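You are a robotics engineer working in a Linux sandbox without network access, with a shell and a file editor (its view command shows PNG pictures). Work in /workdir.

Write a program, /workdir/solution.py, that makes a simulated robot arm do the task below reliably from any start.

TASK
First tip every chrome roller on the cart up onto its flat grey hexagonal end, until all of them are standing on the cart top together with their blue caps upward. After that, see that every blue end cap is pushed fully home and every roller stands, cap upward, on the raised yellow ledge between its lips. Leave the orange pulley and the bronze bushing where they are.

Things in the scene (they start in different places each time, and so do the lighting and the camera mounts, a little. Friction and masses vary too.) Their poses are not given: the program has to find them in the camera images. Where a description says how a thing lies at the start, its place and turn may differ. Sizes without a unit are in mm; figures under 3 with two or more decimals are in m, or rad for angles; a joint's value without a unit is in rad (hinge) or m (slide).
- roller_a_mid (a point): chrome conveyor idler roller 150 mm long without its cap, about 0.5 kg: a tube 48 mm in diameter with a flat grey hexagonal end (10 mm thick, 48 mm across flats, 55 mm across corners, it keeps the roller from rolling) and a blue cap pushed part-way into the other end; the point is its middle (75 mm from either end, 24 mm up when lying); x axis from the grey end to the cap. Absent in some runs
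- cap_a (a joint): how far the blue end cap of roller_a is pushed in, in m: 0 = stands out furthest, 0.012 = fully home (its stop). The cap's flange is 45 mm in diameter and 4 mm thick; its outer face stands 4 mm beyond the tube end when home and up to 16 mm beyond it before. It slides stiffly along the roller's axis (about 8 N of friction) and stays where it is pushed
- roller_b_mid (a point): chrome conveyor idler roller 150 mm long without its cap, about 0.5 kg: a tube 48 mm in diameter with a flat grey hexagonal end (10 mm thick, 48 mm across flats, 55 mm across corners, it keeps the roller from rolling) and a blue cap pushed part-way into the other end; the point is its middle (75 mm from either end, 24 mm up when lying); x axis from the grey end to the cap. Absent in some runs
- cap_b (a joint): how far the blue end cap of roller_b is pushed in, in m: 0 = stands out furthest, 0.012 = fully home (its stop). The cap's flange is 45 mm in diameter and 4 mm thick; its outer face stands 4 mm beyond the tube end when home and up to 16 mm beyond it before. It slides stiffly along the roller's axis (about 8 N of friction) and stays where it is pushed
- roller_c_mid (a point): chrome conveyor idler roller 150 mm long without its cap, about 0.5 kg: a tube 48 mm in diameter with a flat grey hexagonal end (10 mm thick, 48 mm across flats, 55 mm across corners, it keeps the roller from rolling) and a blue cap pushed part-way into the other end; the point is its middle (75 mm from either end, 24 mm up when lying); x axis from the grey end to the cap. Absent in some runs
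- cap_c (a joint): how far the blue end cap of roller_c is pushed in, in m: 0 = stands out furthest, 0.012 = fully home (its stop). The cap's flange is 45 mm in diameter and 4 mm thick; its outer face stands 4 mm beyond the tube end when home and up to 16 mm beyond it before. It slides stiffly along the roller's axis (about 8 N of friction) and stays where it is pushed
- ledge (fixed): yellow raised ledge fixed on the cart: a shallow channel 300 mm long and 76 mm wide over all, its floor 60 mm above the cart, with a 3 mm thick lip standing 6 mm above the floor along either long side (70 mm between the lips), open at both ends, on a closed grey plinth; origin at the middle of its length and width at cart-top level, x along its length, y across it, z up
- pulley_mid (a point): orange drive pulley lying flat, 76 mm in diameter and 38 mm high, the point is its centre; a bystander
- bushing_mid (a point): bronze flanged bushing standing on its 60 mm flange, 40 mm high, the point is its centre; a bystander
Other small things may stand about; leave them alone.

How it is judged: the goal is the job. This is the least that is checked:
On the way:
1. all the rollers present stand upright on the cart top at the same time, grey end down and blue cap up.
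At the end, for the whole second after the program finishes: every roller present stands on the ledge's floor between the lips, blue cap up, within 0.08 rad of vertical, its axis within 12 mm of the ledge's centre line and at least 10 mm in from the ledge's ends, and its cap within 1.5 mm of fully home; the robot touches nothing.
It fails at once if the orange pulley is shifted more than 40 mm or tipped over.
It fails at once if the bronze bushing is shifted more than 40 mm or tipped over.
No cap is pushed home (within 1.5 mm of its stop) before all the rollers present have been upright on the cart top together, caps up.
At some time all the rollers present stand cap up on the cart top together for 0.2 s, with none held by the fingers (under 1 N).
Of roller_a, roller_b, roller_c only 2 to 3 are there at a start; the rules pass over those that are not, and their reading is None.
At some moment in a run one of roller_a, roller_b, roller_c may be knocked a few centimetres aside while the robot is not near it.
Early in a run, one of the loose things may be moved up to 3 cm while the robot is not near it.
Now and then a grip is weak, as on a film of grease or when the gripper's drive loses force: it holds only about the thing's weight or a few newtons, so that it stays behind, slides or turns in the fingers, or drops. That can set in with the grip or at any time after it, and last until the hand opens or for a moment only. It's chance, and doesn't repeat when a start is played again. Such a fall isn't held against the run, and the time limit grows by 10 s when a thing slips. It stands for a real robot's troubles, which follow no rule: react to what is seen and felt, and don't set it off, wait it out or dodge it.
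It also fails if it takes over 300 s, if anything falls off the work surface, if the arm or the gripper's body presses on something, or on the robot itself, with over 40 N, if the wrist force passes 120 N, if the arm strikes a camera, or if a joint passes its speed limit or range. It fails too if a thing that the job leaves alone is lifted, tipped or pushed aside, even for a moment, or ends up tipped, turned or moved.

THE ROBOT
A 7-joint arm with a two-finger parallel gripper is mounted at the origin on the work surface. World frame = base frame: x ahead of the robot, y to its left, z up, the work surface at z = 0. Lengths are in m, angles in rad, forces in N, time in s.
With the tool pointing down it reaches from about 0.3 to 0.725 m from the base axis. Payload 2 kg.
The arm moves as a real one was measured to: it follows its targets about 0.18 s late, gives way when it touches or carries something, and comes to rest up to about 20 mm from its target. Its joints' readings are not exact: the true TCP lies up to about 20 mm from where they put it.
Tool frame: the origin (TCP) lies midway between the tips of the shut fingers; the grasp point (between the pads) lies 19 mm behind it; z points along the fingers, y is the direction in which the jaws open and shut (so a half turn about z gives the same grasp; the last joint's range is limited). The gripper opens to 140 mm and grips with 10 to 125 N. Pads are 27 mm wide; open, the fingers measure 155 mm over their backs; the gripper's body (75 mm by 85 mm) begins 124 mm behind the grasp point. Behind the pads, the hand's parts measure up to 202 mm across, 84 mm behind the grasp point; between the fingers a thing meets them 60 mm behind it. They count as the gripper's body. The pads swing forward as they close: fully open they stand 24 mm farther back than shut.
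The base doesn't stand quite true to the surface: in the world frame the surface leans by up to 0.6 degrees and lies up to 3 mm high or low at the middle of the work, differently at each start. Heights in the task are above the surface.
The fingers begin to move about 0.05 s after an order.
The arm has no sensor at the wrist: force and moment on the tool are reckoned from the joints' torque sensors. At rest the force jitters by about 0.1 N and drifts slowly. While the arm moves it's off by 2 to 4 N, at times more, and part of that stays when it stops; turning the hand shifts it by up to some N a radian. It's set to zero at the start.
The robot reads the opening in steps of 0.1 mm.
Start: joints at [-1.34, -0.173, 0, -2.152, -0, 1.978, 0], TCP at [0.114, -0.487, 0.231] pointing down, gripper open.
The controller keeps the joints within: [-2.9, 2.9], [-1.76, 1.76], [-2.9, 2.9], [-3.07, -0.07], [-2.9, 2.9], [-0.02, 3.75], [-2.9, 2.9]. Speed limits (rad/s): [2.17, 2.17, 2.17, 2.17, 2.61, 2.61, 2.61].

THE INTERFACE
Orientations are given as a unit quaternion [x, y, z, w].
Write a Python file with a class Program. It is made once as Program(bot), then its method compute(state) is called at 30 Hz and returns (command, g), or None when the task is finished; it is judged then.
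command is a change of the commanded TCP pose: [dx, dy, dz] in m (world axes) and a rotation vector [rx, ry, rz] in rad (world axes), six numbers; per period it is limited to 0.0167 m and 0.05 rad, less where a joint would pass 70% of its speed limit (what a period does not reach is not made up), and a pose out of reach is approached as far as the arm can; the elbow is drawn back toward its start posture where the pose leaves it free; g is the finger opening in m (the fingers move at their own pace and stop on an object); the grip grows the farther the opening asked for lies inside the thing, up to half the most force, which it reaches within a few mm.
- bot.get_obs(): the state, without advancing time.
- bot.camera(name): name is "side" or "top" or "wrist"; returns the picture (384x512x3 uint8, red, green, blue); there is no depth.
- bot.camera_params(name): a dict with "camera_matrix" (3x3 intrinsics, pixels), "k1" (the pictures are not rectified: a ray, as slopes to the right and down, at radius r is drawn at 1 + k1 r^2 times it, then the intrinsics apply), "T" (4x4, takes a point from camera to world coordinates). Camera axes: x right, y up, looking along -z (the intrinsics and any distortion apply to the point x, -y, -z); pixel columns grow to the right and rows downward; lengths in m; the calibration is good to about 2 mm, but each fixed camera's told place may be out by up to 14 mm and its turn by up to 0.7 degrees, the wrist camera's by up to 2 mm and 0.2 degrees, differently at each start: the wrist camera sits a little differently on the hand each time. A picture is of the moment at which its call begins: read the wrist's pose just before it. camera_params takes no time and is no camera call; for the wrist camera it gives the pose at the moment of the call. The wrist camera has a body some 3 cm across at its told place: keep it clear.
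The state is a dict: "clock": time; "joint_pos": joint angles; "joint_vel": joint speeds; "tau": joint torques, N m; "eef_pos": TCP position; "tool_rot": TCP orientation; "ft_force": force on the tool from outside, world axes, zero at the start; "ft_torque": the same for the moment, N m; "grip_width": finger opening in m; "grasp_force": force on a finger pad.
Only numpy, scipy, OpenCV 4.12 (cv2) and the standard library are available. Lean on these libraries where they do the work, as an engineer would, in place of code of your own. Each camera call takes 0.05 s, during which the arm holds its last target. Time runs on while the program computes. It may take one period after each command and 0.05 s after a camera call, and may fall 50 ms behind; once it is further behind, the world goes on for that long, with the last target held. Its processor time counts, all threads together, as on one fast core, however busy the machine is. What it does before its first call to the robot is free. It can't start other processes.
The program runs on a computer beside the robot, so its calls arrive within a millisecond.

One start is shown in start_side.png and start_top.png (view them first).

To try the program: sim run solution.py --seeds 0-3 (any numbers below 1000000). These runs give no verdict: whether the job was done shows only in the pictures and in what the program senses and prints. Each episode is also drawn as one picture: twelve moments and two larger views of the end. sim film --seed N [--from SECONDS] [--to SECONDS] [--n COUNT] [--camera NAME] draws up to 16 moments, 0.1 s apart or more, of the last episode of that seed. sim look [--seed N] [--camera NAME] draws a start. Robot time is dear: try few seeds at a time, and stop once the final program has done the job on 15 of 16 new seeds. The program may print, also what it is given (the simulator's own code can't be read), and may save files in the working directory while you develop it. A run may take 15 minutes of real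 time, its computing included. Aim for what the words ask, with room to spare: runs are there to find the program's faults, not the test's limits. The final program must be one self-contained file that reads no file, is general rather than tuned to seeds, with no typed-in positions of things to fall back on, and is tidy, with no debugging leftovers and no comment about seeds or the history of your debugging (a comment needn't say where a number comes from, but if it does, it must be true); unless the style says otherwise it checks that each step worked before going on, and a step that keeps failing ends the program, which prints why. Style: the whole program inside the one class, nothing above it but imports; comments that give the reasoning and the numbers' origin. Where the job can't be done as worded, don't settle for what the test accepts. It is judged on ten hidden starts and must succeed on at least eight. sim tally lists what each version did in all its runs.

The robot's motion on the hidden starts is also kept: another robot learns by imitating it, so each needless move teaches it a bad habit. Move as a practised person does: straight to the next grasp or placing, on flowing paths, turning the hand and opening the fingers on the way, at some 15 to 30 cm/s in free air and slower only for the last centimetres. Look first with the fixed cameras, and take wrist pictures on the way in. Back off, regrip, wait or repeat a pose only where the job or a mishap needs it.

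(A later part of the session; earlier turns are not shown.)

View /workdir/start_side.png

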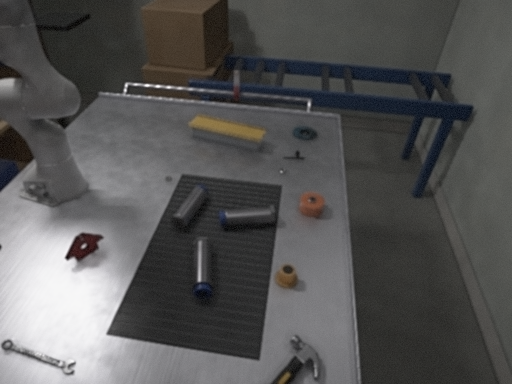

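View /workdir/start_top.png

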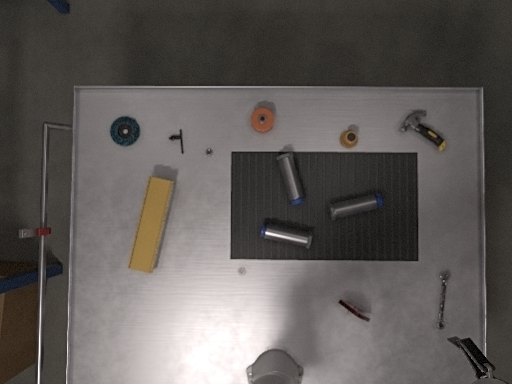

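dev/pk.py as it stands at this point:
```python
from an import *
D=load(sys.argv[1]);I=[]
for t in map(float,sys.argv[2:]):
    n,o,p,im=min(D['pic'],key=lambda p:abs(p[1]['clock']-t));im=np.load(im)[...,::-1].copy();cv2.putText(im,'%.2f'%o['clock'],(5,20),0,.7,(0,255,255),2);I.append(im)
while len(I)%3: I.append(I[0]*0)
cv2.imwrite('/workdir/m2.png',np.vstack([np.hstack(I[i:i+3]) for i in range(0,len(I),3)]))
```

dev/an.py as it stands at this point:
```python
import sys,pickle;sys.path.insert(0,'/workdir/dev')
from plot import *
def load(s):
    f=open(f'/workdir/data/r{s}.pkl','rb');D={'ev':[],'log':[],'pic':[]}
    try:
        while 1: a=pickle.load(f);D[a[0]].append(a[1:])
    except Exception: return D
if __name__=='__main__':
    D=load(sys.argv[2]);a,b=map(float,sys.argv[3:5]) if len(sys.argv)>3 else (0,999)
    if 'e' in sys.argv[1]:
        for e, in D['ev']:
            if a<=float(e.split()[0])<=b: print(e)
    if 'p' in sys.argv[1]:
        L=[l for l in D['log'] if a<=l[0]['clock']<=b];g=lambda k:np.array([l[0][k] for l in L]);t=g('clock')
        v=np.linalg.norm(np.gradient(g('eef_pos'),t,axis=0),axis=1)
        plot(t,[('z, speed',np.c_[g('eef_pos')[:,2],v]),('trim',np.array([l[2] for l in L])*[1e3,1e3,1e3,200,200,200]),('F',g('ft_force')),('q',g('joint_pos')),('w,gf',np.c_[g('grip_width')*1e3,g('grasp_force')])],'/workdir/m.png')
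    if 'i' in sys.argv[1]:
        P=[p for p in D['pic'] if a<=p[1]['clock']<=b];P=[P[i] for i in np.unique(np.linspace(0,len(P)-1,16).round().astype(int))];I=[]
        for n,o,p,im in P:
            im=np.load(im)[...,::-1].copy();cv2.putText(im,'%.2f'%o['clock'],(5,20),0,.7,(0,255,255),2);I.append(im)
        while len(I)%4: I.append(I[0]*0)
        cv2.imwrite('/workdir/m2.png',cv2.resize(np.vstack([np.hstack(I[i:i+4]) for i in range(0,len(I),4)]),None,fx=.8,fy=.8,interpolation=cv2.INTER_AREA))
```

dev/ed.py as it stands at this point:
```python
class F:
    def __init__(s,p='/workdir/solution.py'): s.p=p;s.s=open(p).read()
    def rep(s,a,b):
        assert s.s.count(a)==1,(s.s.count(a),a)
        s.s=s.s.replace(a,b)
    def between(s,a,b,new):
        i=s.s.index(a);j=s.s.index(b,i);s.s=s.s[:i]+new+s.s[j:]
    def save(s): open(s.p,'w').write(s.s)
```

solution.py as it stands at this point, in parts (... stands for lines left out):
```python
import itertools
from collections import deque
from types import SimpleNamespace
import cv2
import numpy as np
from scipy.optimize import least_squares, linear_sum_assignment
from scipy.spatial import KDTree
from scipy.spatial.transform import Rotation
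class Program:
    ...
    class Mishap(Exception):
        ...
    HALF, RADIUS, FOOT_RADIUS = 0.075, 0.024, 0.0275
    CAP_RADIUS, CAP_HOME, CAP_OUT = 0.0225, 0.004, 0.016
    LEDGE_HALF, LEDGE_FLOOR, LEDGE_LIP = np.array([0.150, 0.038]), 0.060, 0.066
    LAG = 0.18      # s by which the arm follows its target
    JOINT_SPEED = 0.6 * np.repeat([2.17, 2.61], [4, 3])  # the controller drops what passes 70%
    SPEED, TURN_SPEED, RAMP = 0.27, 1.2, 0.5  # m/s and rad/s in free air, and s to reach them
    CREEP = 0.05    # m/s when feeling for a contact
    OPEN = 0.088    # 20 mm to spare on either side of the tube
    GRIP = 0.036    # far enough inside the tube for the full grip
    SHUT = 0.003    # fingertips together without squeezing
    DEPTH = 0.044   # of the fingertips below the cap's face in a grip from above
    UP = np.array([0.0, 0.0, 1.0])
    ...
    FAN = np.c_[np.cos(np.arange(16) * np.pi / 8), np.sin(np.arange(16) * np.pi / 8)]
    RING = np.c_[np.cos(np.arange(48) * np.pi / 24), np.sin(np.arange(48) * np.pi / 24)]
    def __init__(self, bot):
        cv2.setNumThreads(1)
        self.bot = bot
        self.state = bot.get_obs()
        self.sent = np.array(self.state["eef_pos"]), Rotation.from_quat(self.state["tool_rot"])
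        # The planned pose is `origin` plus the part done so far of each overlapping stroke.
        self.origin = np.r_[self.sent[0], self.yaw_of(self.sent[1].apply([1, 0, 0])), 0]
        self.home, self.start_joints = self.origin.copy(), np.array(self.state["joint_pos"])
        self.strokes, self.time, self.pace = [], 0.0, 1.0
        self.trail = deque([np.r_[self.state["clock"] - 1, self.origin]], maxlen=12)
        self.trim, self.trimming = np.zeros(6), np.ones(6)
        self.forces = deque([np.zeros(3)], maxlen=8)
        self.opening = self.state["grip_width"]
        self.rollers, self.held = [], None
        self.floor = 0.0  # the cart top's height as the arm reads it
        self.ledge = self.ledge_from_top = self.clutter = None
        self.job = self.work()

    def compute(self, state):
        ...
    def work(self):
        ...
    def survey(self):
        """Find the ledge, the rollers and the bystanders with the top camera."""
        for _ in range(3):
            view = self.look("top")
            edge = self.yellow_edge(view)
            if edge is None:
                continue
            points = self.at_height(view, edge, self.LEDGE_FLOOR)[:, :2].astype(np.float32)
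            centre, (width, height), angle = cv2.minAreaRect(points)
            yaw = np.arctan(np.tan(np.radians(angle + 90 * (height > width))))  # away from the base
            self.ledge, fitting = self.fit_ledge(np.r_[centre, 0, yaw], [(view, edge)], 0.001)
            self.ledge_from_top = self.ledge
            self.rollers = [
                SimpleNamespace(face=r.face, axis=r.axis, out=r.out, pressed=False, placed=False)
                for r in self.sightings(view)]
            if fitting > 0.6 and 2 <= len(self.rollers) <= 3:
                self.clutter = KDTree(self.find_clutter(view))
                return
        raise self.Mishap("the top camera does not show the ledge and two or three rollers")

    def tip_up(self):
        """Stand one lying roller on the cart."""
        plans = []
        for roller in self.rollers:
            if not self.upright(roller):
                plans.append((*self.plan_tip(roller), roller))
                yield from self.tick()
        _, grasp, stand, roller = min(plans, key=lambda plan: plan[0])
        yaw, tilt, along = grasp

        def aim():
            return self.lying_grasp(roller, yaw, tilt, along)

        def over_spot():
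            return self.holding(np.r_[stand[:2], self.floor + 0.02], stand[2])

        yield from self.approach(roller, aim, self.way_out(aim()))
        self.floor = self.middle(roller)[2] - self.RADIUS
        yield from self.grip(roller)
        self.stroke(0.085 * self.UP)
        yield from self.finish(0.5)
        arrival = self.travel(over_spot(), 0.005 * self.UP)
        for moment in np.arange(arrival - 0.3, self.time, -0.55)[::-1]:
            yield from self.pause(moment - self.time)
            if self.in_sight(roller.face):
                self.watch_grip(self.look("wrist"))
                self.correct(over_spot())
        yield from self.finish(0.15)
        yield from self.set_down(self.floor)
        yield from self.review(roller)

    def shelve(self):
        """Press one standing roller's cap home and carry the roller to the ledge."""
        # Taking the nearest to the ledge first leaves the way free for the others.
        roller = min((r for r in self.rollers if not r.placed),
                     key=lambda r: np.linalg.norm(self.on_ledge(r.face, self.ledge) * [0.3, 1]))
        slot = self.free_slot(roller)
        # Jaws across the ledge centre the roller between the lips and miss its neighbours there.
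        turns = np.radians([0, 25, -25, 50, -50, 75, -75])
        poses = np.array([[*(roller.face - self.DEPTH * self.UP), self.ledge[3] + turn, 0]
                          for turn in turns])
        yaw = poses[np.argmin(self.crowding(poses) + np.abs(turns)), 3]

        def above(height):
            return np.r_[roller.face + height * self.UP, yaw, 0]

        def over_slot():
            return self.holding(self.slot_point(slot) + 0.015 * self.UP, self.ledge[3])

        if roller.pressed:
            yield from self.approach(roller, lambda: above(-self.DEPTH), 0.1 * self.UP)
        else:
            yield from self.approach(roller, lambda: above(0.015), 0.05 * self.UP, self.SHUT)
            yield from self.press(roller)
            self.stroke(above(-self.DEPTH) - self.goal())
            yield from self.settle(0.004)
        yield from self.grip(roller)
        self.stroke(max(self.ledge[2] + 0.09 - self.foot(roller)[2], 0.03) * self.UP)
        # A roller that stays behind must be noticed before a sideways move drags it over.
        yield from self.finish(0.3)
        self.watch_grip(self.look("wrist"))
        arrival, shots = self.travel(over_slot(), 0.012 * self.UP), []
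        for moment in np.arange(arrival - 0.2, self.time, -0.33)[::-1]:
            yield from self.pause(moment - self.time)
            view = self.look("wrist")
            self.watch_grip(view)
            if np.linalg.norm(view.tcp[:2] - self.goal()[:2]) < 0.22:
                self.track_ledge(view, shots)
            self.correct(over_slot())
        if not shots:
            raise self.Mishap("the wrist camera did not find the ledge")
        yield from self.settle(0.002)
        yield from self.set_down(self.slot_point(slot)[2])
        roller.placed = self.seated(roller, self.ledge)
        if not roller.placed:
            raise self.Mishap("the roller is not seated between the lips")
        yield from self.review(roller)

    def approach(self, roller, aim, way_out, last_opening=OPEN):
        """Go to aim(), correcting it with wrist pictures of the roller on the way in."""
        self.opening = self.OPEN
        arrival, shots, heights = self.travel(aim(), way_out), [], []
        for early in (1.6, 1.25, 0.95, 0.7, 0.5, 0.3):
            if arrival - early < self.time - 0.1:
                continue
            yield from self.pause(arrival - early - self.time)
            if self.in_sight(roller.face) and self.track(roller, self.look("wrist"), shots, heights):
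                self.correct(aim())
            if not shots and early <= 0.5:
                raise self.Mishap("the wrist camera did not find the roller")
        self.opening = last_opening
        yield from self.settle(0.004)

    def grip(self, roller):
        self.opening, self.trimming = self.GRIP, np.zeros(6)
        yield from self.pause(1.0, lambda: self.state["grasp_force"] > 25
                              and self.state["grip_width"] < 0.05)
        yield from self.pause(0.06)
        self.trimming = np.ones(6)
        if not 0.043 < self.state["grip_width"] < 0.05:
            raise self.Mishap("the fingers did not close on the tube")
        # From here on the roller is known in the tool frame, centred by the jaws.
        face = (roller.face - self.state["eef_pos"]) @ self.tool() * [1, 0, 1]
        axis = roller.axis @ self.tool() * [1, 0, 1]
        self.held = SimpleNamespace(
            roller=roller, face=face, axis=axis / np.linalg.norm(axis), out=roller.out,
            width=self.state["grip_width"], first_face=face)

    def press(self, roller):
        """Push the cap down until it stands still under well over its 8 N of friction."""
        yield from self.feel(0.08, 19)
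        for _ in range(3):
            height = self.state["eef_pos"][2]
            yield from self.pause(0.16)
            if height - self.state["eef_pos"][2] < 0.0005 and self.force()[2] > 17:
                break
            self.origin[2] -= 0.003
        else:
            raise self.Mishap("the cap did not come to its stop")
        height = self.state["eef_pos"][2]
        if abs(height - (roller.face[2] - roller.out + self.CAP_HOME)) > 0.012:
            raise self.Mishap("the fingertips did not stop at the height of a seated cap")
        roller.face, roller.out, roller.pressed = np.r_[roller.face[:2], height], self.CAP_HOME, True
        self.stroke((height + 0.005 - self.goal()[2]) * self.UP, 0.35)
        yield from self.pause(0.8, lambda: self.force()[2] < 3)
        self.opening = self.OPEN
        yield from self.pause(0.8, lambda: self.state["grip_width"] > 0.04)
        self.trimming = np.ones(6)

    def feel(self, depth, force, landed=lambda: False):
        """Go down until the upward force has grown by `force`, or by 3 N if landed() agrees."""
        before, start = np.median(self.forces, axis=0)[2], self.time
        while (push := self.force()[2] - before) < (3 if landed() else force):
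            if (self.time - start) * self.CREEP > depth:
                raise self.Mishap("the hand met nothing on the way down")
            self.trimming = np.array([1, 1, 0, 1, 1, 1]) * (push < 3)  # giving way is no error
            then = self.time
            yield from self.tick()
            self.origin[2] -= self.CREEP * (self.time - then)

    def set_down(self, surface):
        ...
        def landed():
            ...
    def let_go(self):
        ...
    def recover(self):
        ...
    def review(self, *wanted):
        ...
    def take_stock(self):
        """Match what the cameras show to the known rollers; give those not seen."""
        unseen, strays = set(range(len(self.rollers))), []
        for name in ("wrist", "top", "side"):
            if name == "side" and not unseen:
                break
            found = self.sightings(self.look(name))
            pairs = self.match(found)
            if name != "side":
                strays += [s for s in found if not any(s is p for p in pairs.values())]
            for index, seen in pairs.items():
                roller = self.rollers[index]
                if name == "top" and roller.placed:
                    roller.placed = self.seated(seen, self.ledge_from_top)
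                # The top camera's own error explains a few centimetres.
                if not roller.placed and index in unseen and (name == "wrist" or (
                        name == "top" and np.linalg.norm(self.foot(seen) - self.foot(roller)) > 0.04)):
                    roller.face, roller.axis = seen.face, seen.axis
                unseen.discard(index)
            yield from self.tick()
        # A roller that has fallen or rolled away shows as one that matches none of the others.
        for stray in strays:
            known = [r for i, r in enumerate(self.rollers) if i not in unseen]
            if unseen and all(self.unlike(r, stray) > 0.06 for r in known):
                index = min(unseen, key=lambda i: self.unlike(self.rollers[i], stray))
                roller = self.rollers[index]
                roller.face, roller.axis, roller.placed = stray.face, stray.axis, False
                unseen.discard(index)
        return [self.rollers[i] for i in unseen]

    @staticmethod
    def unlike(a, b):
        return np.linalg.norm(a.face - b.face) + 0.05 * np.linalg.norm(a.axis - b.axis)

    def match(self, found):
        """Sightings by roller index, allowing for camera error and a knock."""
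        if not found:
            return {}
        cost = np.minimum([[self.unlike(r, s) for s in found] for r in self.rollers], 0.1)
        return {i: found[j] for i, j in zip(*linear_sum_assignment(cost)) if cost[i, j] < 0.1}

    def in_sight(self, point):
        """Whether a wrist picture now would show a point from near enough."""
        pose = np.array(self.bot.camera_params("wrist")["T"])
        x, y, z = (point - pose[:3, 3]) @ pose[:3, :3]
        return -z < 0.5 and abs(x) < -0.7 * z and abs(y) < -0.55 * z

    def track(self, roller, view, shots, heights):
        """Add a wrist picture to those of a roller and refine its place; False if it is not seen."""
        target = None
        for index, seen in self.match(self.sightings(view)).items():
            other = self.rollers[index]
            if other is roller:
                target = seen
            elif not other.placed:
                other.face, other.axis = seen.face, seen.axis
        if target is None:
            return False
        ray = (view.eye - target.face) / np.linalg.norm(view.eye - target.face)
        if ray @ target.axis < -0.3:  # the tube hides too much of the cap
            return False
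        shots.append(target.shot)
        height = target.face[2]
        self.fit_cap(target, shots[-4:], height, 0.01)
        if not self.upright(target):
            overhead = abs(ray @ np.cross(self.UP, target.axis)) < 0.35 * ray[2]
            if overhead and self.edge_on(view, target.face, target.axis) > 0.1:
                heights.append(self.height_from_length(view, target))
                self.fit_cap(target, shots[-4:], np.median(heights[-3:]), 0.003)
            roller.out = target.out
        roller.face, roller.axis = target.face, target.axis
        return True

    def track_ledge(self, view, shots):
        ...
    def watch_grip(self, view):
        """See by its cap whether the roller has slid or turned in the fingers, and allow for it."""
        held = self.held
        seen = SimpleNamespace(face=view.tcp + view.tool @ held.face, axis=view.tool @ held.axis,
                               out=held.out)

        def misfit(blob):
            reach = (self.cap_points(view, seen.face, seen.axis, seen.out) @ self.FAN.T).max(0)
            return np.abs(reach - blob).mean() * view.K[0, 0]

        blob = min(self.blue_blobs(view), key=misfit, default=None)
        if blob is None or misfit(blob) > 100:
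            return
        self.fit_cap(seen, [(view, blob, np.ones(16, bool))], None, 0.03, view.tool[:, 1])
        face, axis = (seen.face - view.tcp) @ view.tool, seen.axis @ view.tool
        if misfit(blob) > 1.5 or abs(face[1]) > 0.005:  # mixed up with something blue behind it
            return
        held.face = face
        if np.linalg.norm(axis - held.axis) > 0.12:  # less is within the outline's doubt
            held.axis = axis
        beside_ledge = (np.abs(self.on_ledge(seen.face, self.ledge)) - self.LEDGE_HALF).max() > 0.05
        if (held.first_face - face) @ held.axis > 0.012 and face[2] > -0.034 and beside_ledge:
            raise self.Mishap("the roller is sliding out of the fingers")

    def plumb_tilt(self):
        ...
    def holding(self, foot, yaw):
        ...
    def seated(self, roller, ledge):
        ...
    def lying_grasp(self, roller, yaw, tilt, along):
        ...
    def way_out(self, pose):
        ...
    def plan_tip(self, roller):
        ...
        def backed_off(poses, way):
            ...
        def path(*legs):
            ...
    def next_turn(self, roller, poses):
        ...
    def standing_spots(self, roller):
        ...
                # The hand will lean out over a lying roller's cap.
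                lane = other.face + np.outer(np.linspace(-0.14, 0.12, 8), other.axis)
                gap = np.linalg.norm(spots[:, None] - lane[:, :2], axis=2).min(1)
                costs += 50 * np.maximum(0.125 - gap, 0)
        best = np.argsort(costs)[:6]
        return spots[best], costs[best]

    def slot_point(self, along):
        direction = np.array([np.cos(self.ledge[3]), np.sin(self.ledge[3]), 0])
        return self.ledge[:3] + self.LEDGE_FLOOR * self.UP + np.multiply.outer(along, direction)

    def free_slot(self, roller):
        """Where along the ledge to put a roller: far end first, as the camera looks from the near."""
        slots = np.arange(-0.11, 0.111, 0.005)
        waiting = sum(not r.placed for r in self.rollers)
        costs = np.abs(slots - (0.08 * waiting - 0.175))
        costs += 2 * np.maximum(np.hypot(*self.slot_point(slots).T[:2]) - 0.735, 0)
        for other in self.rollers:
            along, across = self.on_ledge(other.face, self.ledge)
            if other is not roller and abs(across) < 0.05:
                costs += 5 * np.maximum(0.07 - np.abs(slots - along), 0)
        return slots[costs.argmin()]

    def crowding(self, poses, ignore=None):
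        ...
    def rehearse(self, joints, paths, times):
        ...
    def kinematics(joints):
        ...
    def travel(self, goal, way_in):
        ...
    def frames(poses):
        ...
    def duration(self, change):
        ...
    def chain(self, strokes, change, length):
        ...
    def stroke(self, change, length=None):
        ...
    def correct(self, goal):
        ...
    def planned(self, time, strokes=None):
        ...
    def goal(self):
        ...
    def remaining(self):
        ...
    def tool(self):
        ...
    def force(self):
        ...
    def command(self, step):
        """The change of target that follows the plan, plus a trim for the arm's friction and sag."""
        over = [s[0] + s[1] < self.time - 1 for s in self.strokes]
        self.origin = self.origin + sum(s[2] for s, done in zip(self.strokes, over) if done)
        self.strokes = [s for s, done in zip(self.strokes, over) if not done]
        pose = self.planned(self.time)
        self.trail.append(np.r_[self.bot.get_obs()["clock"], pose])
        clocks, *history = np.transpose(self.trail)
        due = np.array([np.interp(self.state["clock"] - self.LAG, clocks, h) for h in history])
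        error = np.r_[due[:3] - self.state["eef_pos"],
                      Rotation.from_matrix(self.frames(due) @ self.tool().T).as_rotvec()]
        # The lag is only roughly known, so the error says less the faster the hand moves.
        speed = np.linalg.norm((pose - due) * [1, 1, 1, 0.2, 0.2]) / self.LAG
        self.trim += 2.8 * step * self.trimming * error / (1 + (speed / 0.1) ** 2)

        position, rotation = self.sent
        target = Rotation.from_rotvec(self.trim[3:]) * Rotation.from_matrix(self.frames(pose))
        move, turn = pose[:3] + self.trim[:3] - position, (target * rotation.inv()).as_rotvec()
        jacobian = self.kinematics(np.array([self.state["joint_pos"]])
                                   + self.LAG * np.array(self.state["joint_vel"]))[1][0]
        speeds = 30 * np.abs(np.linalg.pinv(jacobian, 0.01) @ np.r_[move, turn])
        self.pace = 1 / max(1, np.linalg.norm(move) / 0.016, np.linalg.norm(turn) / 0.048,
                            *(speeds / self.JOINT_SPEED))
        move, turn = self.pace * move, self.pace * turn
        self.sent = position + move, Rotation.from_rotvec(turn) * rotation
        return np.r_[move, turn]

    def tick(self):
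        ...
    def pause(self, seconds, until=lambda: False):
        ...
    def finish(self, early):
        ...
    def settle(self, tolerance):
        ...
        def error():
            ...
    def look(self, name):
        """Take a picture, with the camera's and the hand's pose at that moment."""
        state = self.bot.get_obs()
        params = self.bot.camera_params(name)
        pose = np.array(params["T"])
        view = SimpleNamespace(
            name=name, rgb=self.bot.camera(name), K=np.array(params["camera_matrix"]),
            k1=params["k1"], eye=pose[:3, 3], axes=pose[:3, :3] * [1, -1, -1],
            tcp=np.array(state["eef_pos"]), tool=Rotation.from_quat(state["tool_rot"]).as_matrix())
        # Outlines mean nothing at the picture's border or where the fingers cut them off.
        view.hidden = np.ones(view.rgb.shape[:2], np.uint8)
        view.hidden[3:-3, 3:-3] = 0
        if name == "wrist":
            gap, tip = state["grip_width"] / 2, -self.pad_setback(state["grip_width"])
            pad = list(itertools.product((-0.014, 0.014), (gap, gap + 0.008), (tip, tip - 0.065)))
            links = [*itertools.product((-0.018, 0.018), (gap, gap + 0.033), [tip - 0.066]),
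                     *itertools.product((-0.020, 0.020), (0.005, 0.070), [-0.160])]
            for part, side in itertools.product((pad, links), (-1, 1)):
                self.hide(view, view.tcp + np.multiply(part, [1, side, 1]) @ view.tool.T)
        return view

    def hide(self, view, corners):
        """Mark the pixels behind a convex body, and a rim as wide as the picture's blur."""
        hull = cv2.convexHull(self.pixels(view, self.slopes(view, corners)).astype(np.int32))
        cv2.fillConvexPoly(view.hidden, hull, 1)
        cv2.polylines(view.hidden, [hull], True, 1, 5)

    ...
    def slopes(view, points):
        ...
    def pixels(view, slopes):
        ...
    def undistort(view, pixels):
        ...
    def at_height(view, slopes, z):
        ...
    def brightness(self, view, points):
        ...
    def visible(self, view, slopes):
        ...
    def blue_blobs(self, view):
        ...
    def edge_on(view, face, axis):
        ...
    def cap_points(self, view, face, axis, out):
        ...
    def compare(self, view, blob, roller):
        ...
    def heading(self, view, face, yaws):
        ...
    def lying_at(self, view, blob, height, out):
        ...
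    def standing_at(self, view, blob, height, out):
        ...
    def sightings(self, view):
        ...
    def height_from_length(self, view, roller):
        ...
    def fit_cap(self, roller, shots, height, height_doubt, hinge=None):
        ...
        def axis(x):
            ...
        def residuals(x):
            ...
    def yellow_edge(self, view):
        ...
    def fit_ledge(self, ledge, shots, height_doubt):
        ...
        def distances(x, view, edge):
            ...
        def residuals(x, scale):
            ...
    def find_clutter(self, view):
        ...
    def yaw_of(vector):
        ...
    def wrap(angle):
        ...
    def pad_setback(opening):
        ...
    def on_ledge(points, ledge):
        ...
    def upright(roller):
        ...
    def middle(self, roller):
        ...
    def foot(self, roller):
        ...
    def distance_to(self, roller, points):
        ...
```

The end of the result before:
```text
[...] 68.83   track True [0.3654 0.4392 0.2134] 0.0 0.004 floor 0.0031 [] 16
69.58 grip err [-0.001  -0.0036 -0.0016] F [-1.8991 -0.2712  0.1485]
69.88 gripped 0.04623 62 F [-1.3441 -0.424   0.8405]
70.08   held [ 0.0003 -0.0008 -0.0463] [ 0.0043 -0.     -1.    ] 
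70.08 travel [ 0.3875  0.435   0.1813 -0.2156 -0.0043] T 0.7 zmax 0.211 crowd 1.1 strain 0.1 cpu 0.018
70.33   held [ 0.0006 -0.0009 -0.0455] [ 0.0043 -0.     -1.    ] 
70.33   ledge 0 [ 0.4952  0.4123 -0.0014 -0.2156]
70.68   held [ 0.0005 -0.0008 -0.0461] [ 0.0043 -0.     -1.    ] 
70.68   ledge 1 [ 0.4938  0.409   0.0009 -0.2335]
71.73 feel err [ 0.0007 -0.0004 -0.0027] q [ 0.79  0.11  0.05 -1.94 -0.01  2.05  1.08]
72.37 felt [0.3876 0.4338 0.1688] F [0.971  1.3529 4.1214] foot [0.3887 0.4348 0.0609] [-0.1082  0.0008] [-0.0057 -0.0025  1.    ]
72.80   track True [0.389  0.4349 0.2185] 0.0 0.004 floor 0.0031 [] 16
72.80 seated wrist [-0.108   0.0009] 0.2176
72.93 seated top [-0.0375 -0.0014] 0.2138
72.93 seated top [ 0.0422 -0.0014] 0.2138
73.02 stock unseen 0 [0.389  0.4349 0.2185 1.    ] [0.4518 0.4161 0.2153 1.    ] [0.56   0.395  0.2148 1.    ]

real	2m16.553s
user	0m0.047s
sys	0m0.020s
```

```bash
cd /workdir; python3 dev/pk.py 2 14.63 19.13 52.6 53.1 63.48 70.33 ; python3 dev/an.py p 2 23 50
```

View /workdir/m2.png

View /workdir/m.png

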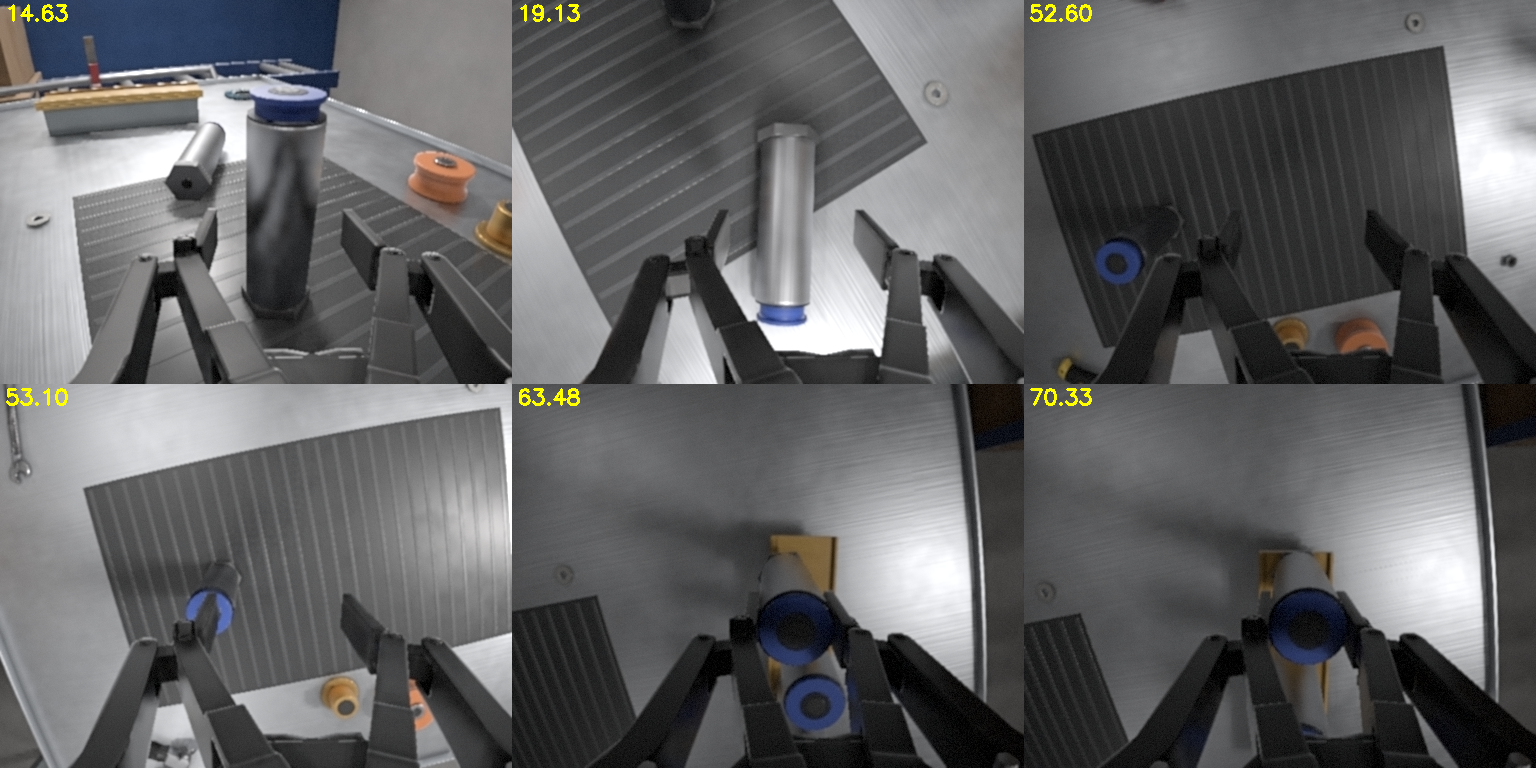

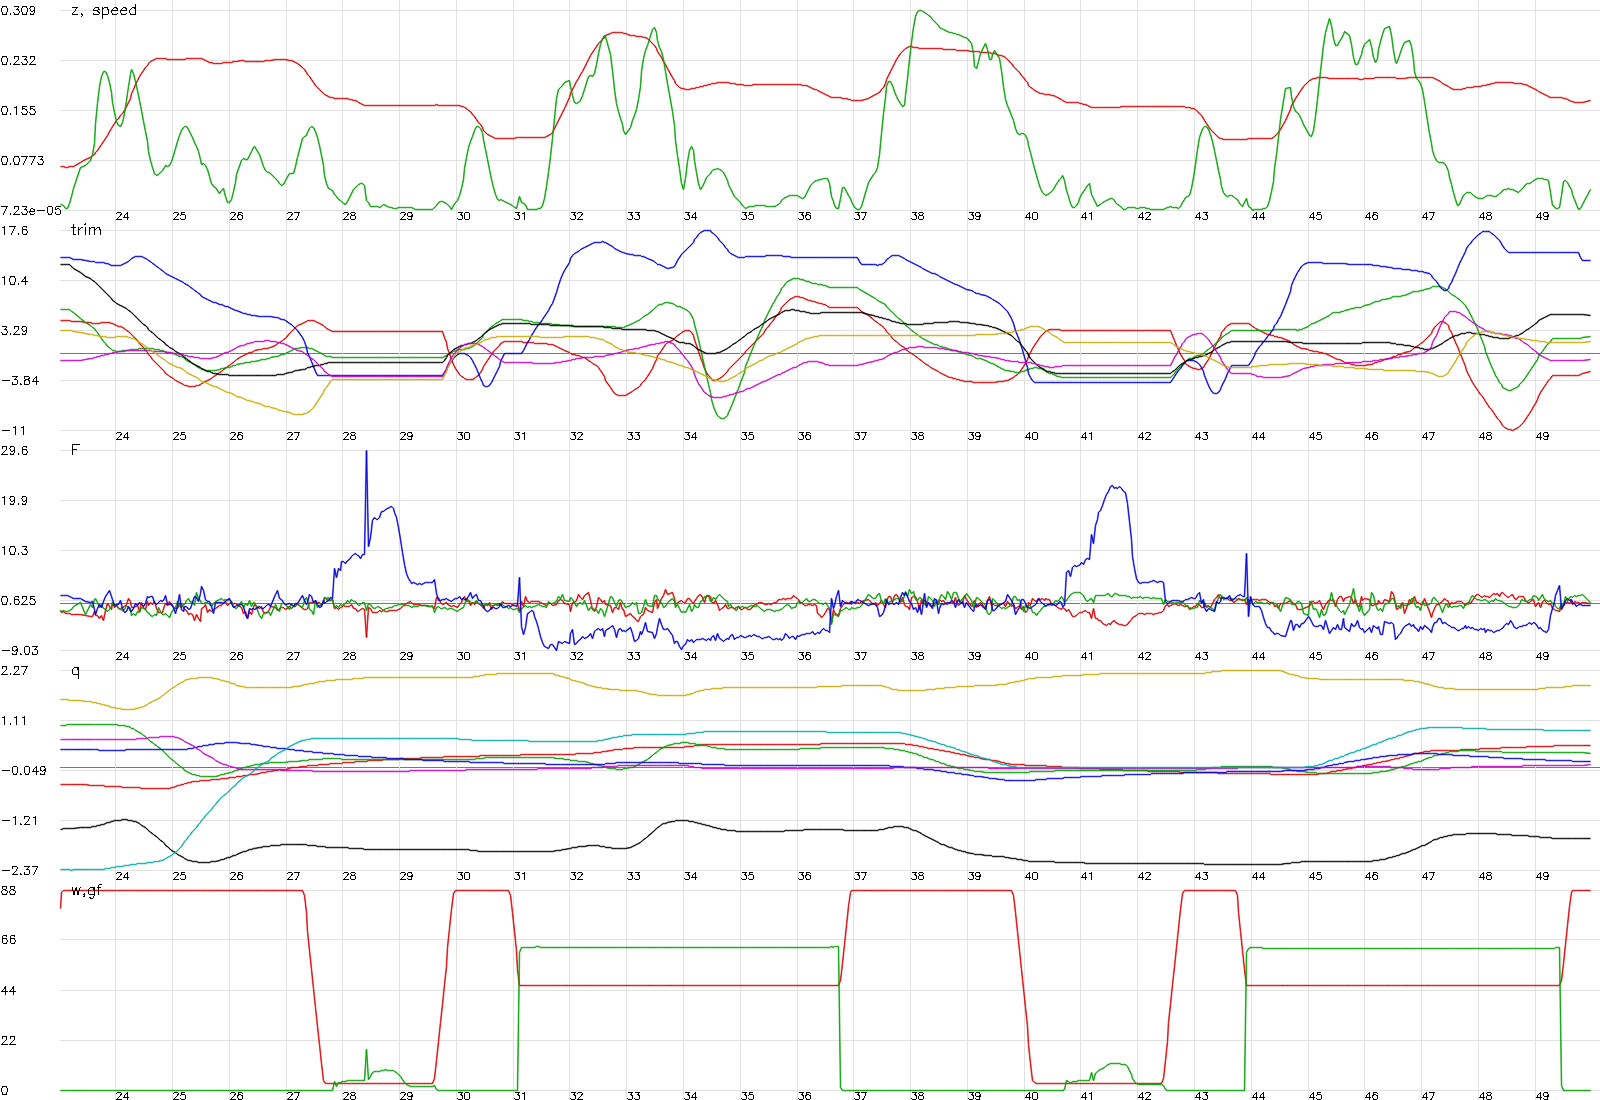

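```bash
cd /workdir; python3 - <<'E'
import sys;sys.path.insert(0,'dev')
from ed import F
f=F()
f.rep("        slot = self.free_slot(roller)\n","")
f.rep("            yield from self.approach(roller, lambda: above(0.015), 0.05 * self.UP, self.SHUT)\n",
'''            # Coming in a little beyond the cap keeps the fingertips from hiding it.
            way_in = self.frames(above(0)) @ [0.02, 0, -0.045]
            yield from self.approach(roller, lambda: above(0.015), way_in, self.SHUT)
''')
f.between("        arrival, shots = self.travel(over_slot","        if not shots:\n            raise self.Mishap(\"the wrist camera did not find the ledge",'''        slot = self.free_slot(roller)
        arrival, shots = self.travel(over_slot(), 0.012 * self.UP), []
        for early in (2.7, 2.0, 1.4, 1.1, 0.75, 0.4, 0.1):
            if arrival - early < self.time:
                continue
            yield from self.pause(arrival - early - self.time)
            if early == 1.4:  # the last moment before the arm hides the ledge from above
                self.absorb(self.sightings(self.look("top")))
                slot = self.free_slot(roller)
            else:
                view = self.look("wrist")
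                self.watch_grip(view)
                if early < 1.4:
                    self.track_ledge(view, shots)
            self.correct(over_slot())
''')
f.rep("yield from self.settle(0.002)","yield from self.settle(0.0025)")
f.rep("way_out, last_opening=OPEN):","way_in, opening=OPEN):")
f.rep("        self.opening = self.OPEN\n        arrival, shots, heights = self.travel(aim(), way_out)","        self.opening = opening\n        arrival, shots, heights = self.travel(aim(), way_in)")
f.rep("        self.opening = last_opening\n","")
f.rep("        self.opening = opening\n        arrival","        self.opening = self.OPEN\n        arrival")
f.rep("            if self.in_sight(roller.face) and self.track(",'''            # The fingers may shut once they are above the roller that they have just let go.
            if all(self.distance_to(r, self.state["eef_pos"]) > 0.02 for r in self.rollers):
                self.opening = opening
            if self.in_sight(roller.face) and self.track(''')
f.rep('''            if not shots and early <= 0.5:
                raise self.Mishap("the wrist camera did not find the roller")
''','''        if not shots:
            raise self.Mishap("the wrist camera did not find the roller")
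        self.opening = opening
''')
f.rep("(1.6, 1.25, 0.95, 0.7, 0.5, 0.3)","(1.6, 1.25, 0.95, 0.72, 0.52, 0.35)")
f.rep("        for _ in range(3):\n            height","        for _ in range(6):\n            height")
f.rep("self.force()[2] > 17","self.force()[2] > 18")
f.rep("            self.origin[2] -= 0.003\n","            self.origin[2] -= 0.004\n")
f.rep("(height + 0.005 - self.goal()[2]) * self.UP, 0.35)","(height + 0.009 - self.trim[2] - self.goal()[2]) * self.UP, 0.35)")
f.rep("self.pause(0.8, lambda: self.force()[2] < 3)","self.pause(0.6, lambda: self.force()[2] < 4)")
f.between("            pairs = self.match(found)\n            if name","            yield from self.tick()\n        # A roller that has f",'''            pairs = self.absorb(found)
            unseen -= set(pairs)
            if name != "side":
                strays += [s for s in found if not any(s is p for p in pairs.values())]
''')
f.between("    def match(self","    def in_sight",'''    def absorb(self, found):
        """Pair sightings with the rollers, by index, and take over the moves that they show."""
        cost = np.reshape([self.unlike(r, s) for r in self.rollers for s in found],
                          (len(self.rollers), -1))
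        limit = 0.1  # a camera's error plus a knock
        pairs = {i: found[j] for i, j in zip(*linear_sum_assignment(np.minimum(cost, limit)))
                 if cost[i, j] < limit}
        for index, seen in pairs.items():
            roller, view = self.rollers[index], seen.shot[0]
            ray = view.eye - seen.face
            # What the camera's own error can explain; the side camera only tells that one stands.
            doubt = {"wrist": 0.02 * np.hypot(*ray[:2]) / ray[2], "top": 0.04, "side": np.inf}
            if roller.placed and view.name == "top":
                # That error drops out when the roller is measured from the ledge.
                roller.placed = self.seated(seen, self.ledge_from_top)
                roller.face[:2] = self.ledge_point(*self.on_ledge(seen.face, self.ledge_from_top))[:2]
            elif not roller.placed and self.unlike(roller, seen) > doubt[view.name]:
                roller.face, roller.axis = seen.face, seen.axis
        return pairs

''')
f.between("        target = None\n","        if target is None",'''        pairs = self.absorb(self.sightings(view))
        target = next((seen for i, seen in pairs.items() if self.rollers[i] is roller), None)
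''')
f.between("    def slot_point","    def free_slot",'''    def ledge_point(self, along, across=0.0):
        """A point on the ledge's floor."""
        c, s = np.cos(self.ledge[3]), np.sin(self.ledge[3])
        return (self.ledge[:3] + [-s * across, c * across, self.LEDGE_FLOOR]
                + np.multiply.outer(along, [c, s, 0]))

''')
f.s=f.s.replace("slot_point","ledge_point")
f.rep("        self.fit_cap(seen, [(view, blob, np.ones(16, bool))], None, 0.03, view.tool[:, 1])",
'''        hanging = held.axis[2] < -0.97  # gripped from above, its weight keeps it upright
        self.fit_cap(seen, [(view, blob, np.ones(16, bool))], None, 0.03,
                     None if hanging else view.tool[:, 1])''')
f.rep("        if (held.first_face - face) @ held.axis > 0.012 and face[2] > -0.034 and beside_ledge:","        if hanging and face[2] > 0.015 - self.DEPTH and beside_ledge:")
f.rep(", first_face=face)",")")
f.rep('''        self.trim += 2.8 * step * self.trimming * error / (1 + (speed / 0.1) ** 2)
''','''        error *= self.trimming / (1 + (speed / 0.06) ** 2)
        self.trim += 2.8 * step * error
        # On top of the trim: a push against sticking joints, and 1 cm for a roller's weight.
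        wanted = 0.6 * error + [0, 0, 0.01 * bool(self.held), 0, 0, 0]
        self.nudge += (wanted - self.nudge) * step / 0.12
        trim = self.trim + self.nudge
''')
f.rep("Rotation.from_rotvec(self.trim[3:]) * Rotation.from_matrix(self.frames(pose))","Rotation.from_rotvec(trim[3:]) * Rotation.from_matrix(self.frames(pose))")
f.rep("pose[:3] + self.trim[:3] - position","pose[:3] + trim[:3] - position")
f.rep("self.trim, self.trimming = np.zeros(6), np.ones(6)","self.trim, self.nudge, self.trimming = np.zeros(6), np.zeros(6), np.ones(6)")
f.rep("self.floor + 0.02], stand","self.floor + 0.022], stand")
f.rep('''(-0.018, 0.018), (gap, gap + 0.033), [tip - 0.066]),
                     *itertools.product((-0.020, 0.020), (0.005, 0.070), [-0.160])]''','''(-0.014, 0.014), (gap, gap + 0.027), [tip - 0.068]),
                     *itertools.product((-0.016, 0.016), (0.010, 0.050), [-0.160])]''')
f.rep("cv2.polylines(view.hidden, [hull], True, 1, 5)","cv2.polylines(view.hidden, [hull], True, 1, 3)")
f.save()
E
cat > dev/off.py <<'E'
import sys;sys.path.insert(0,'/workdir')
from an import *
from solution import *
np.set_printoptions(precision=4,suppress=True,linewidth=200)
class B:
    def get_obs(s): return s.o
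    def camera_params(s,n): return s.p
    def camera(s,n): return s.im
P=Program.__new__(Program);P.bot=B()
def view(D,t,name=None):
    n,P.bot.o,P.bot.p,im=min([p for p in D['pic'] if name in(None,p[0])],key=lambda p:abs(p[1]['clock']-t));P.bot.im=np.load(im);return P.look(n)
E
cd dev; python3 - <<'E'
from off import *
D=load(2);I=[]
vs=[view(D,t) for t in (19.13,53.1,4.72)]
L,PP=pickle.load(open('../data/probe1.pkl','rb'));P.bot.o,P.bot.p,P.bot.im,_=PP[6];vs.append(P.look('wrist'))
for v in vs:
    im=cv2.convertScaleAbs(v.rgb[...,::-1].copy(),alpha=1.5);cv2.drawContours(im,cv2.findContours(v.hidden,cv2.RETR_LIST,1)[0],-1,(0,255,0));I.append(im)
cv2.imwrite('../m2.png',np.vstack([np.hstack(I[:2]),np.hstack(I[2:])]))
E
```

View /workdir/m2.png

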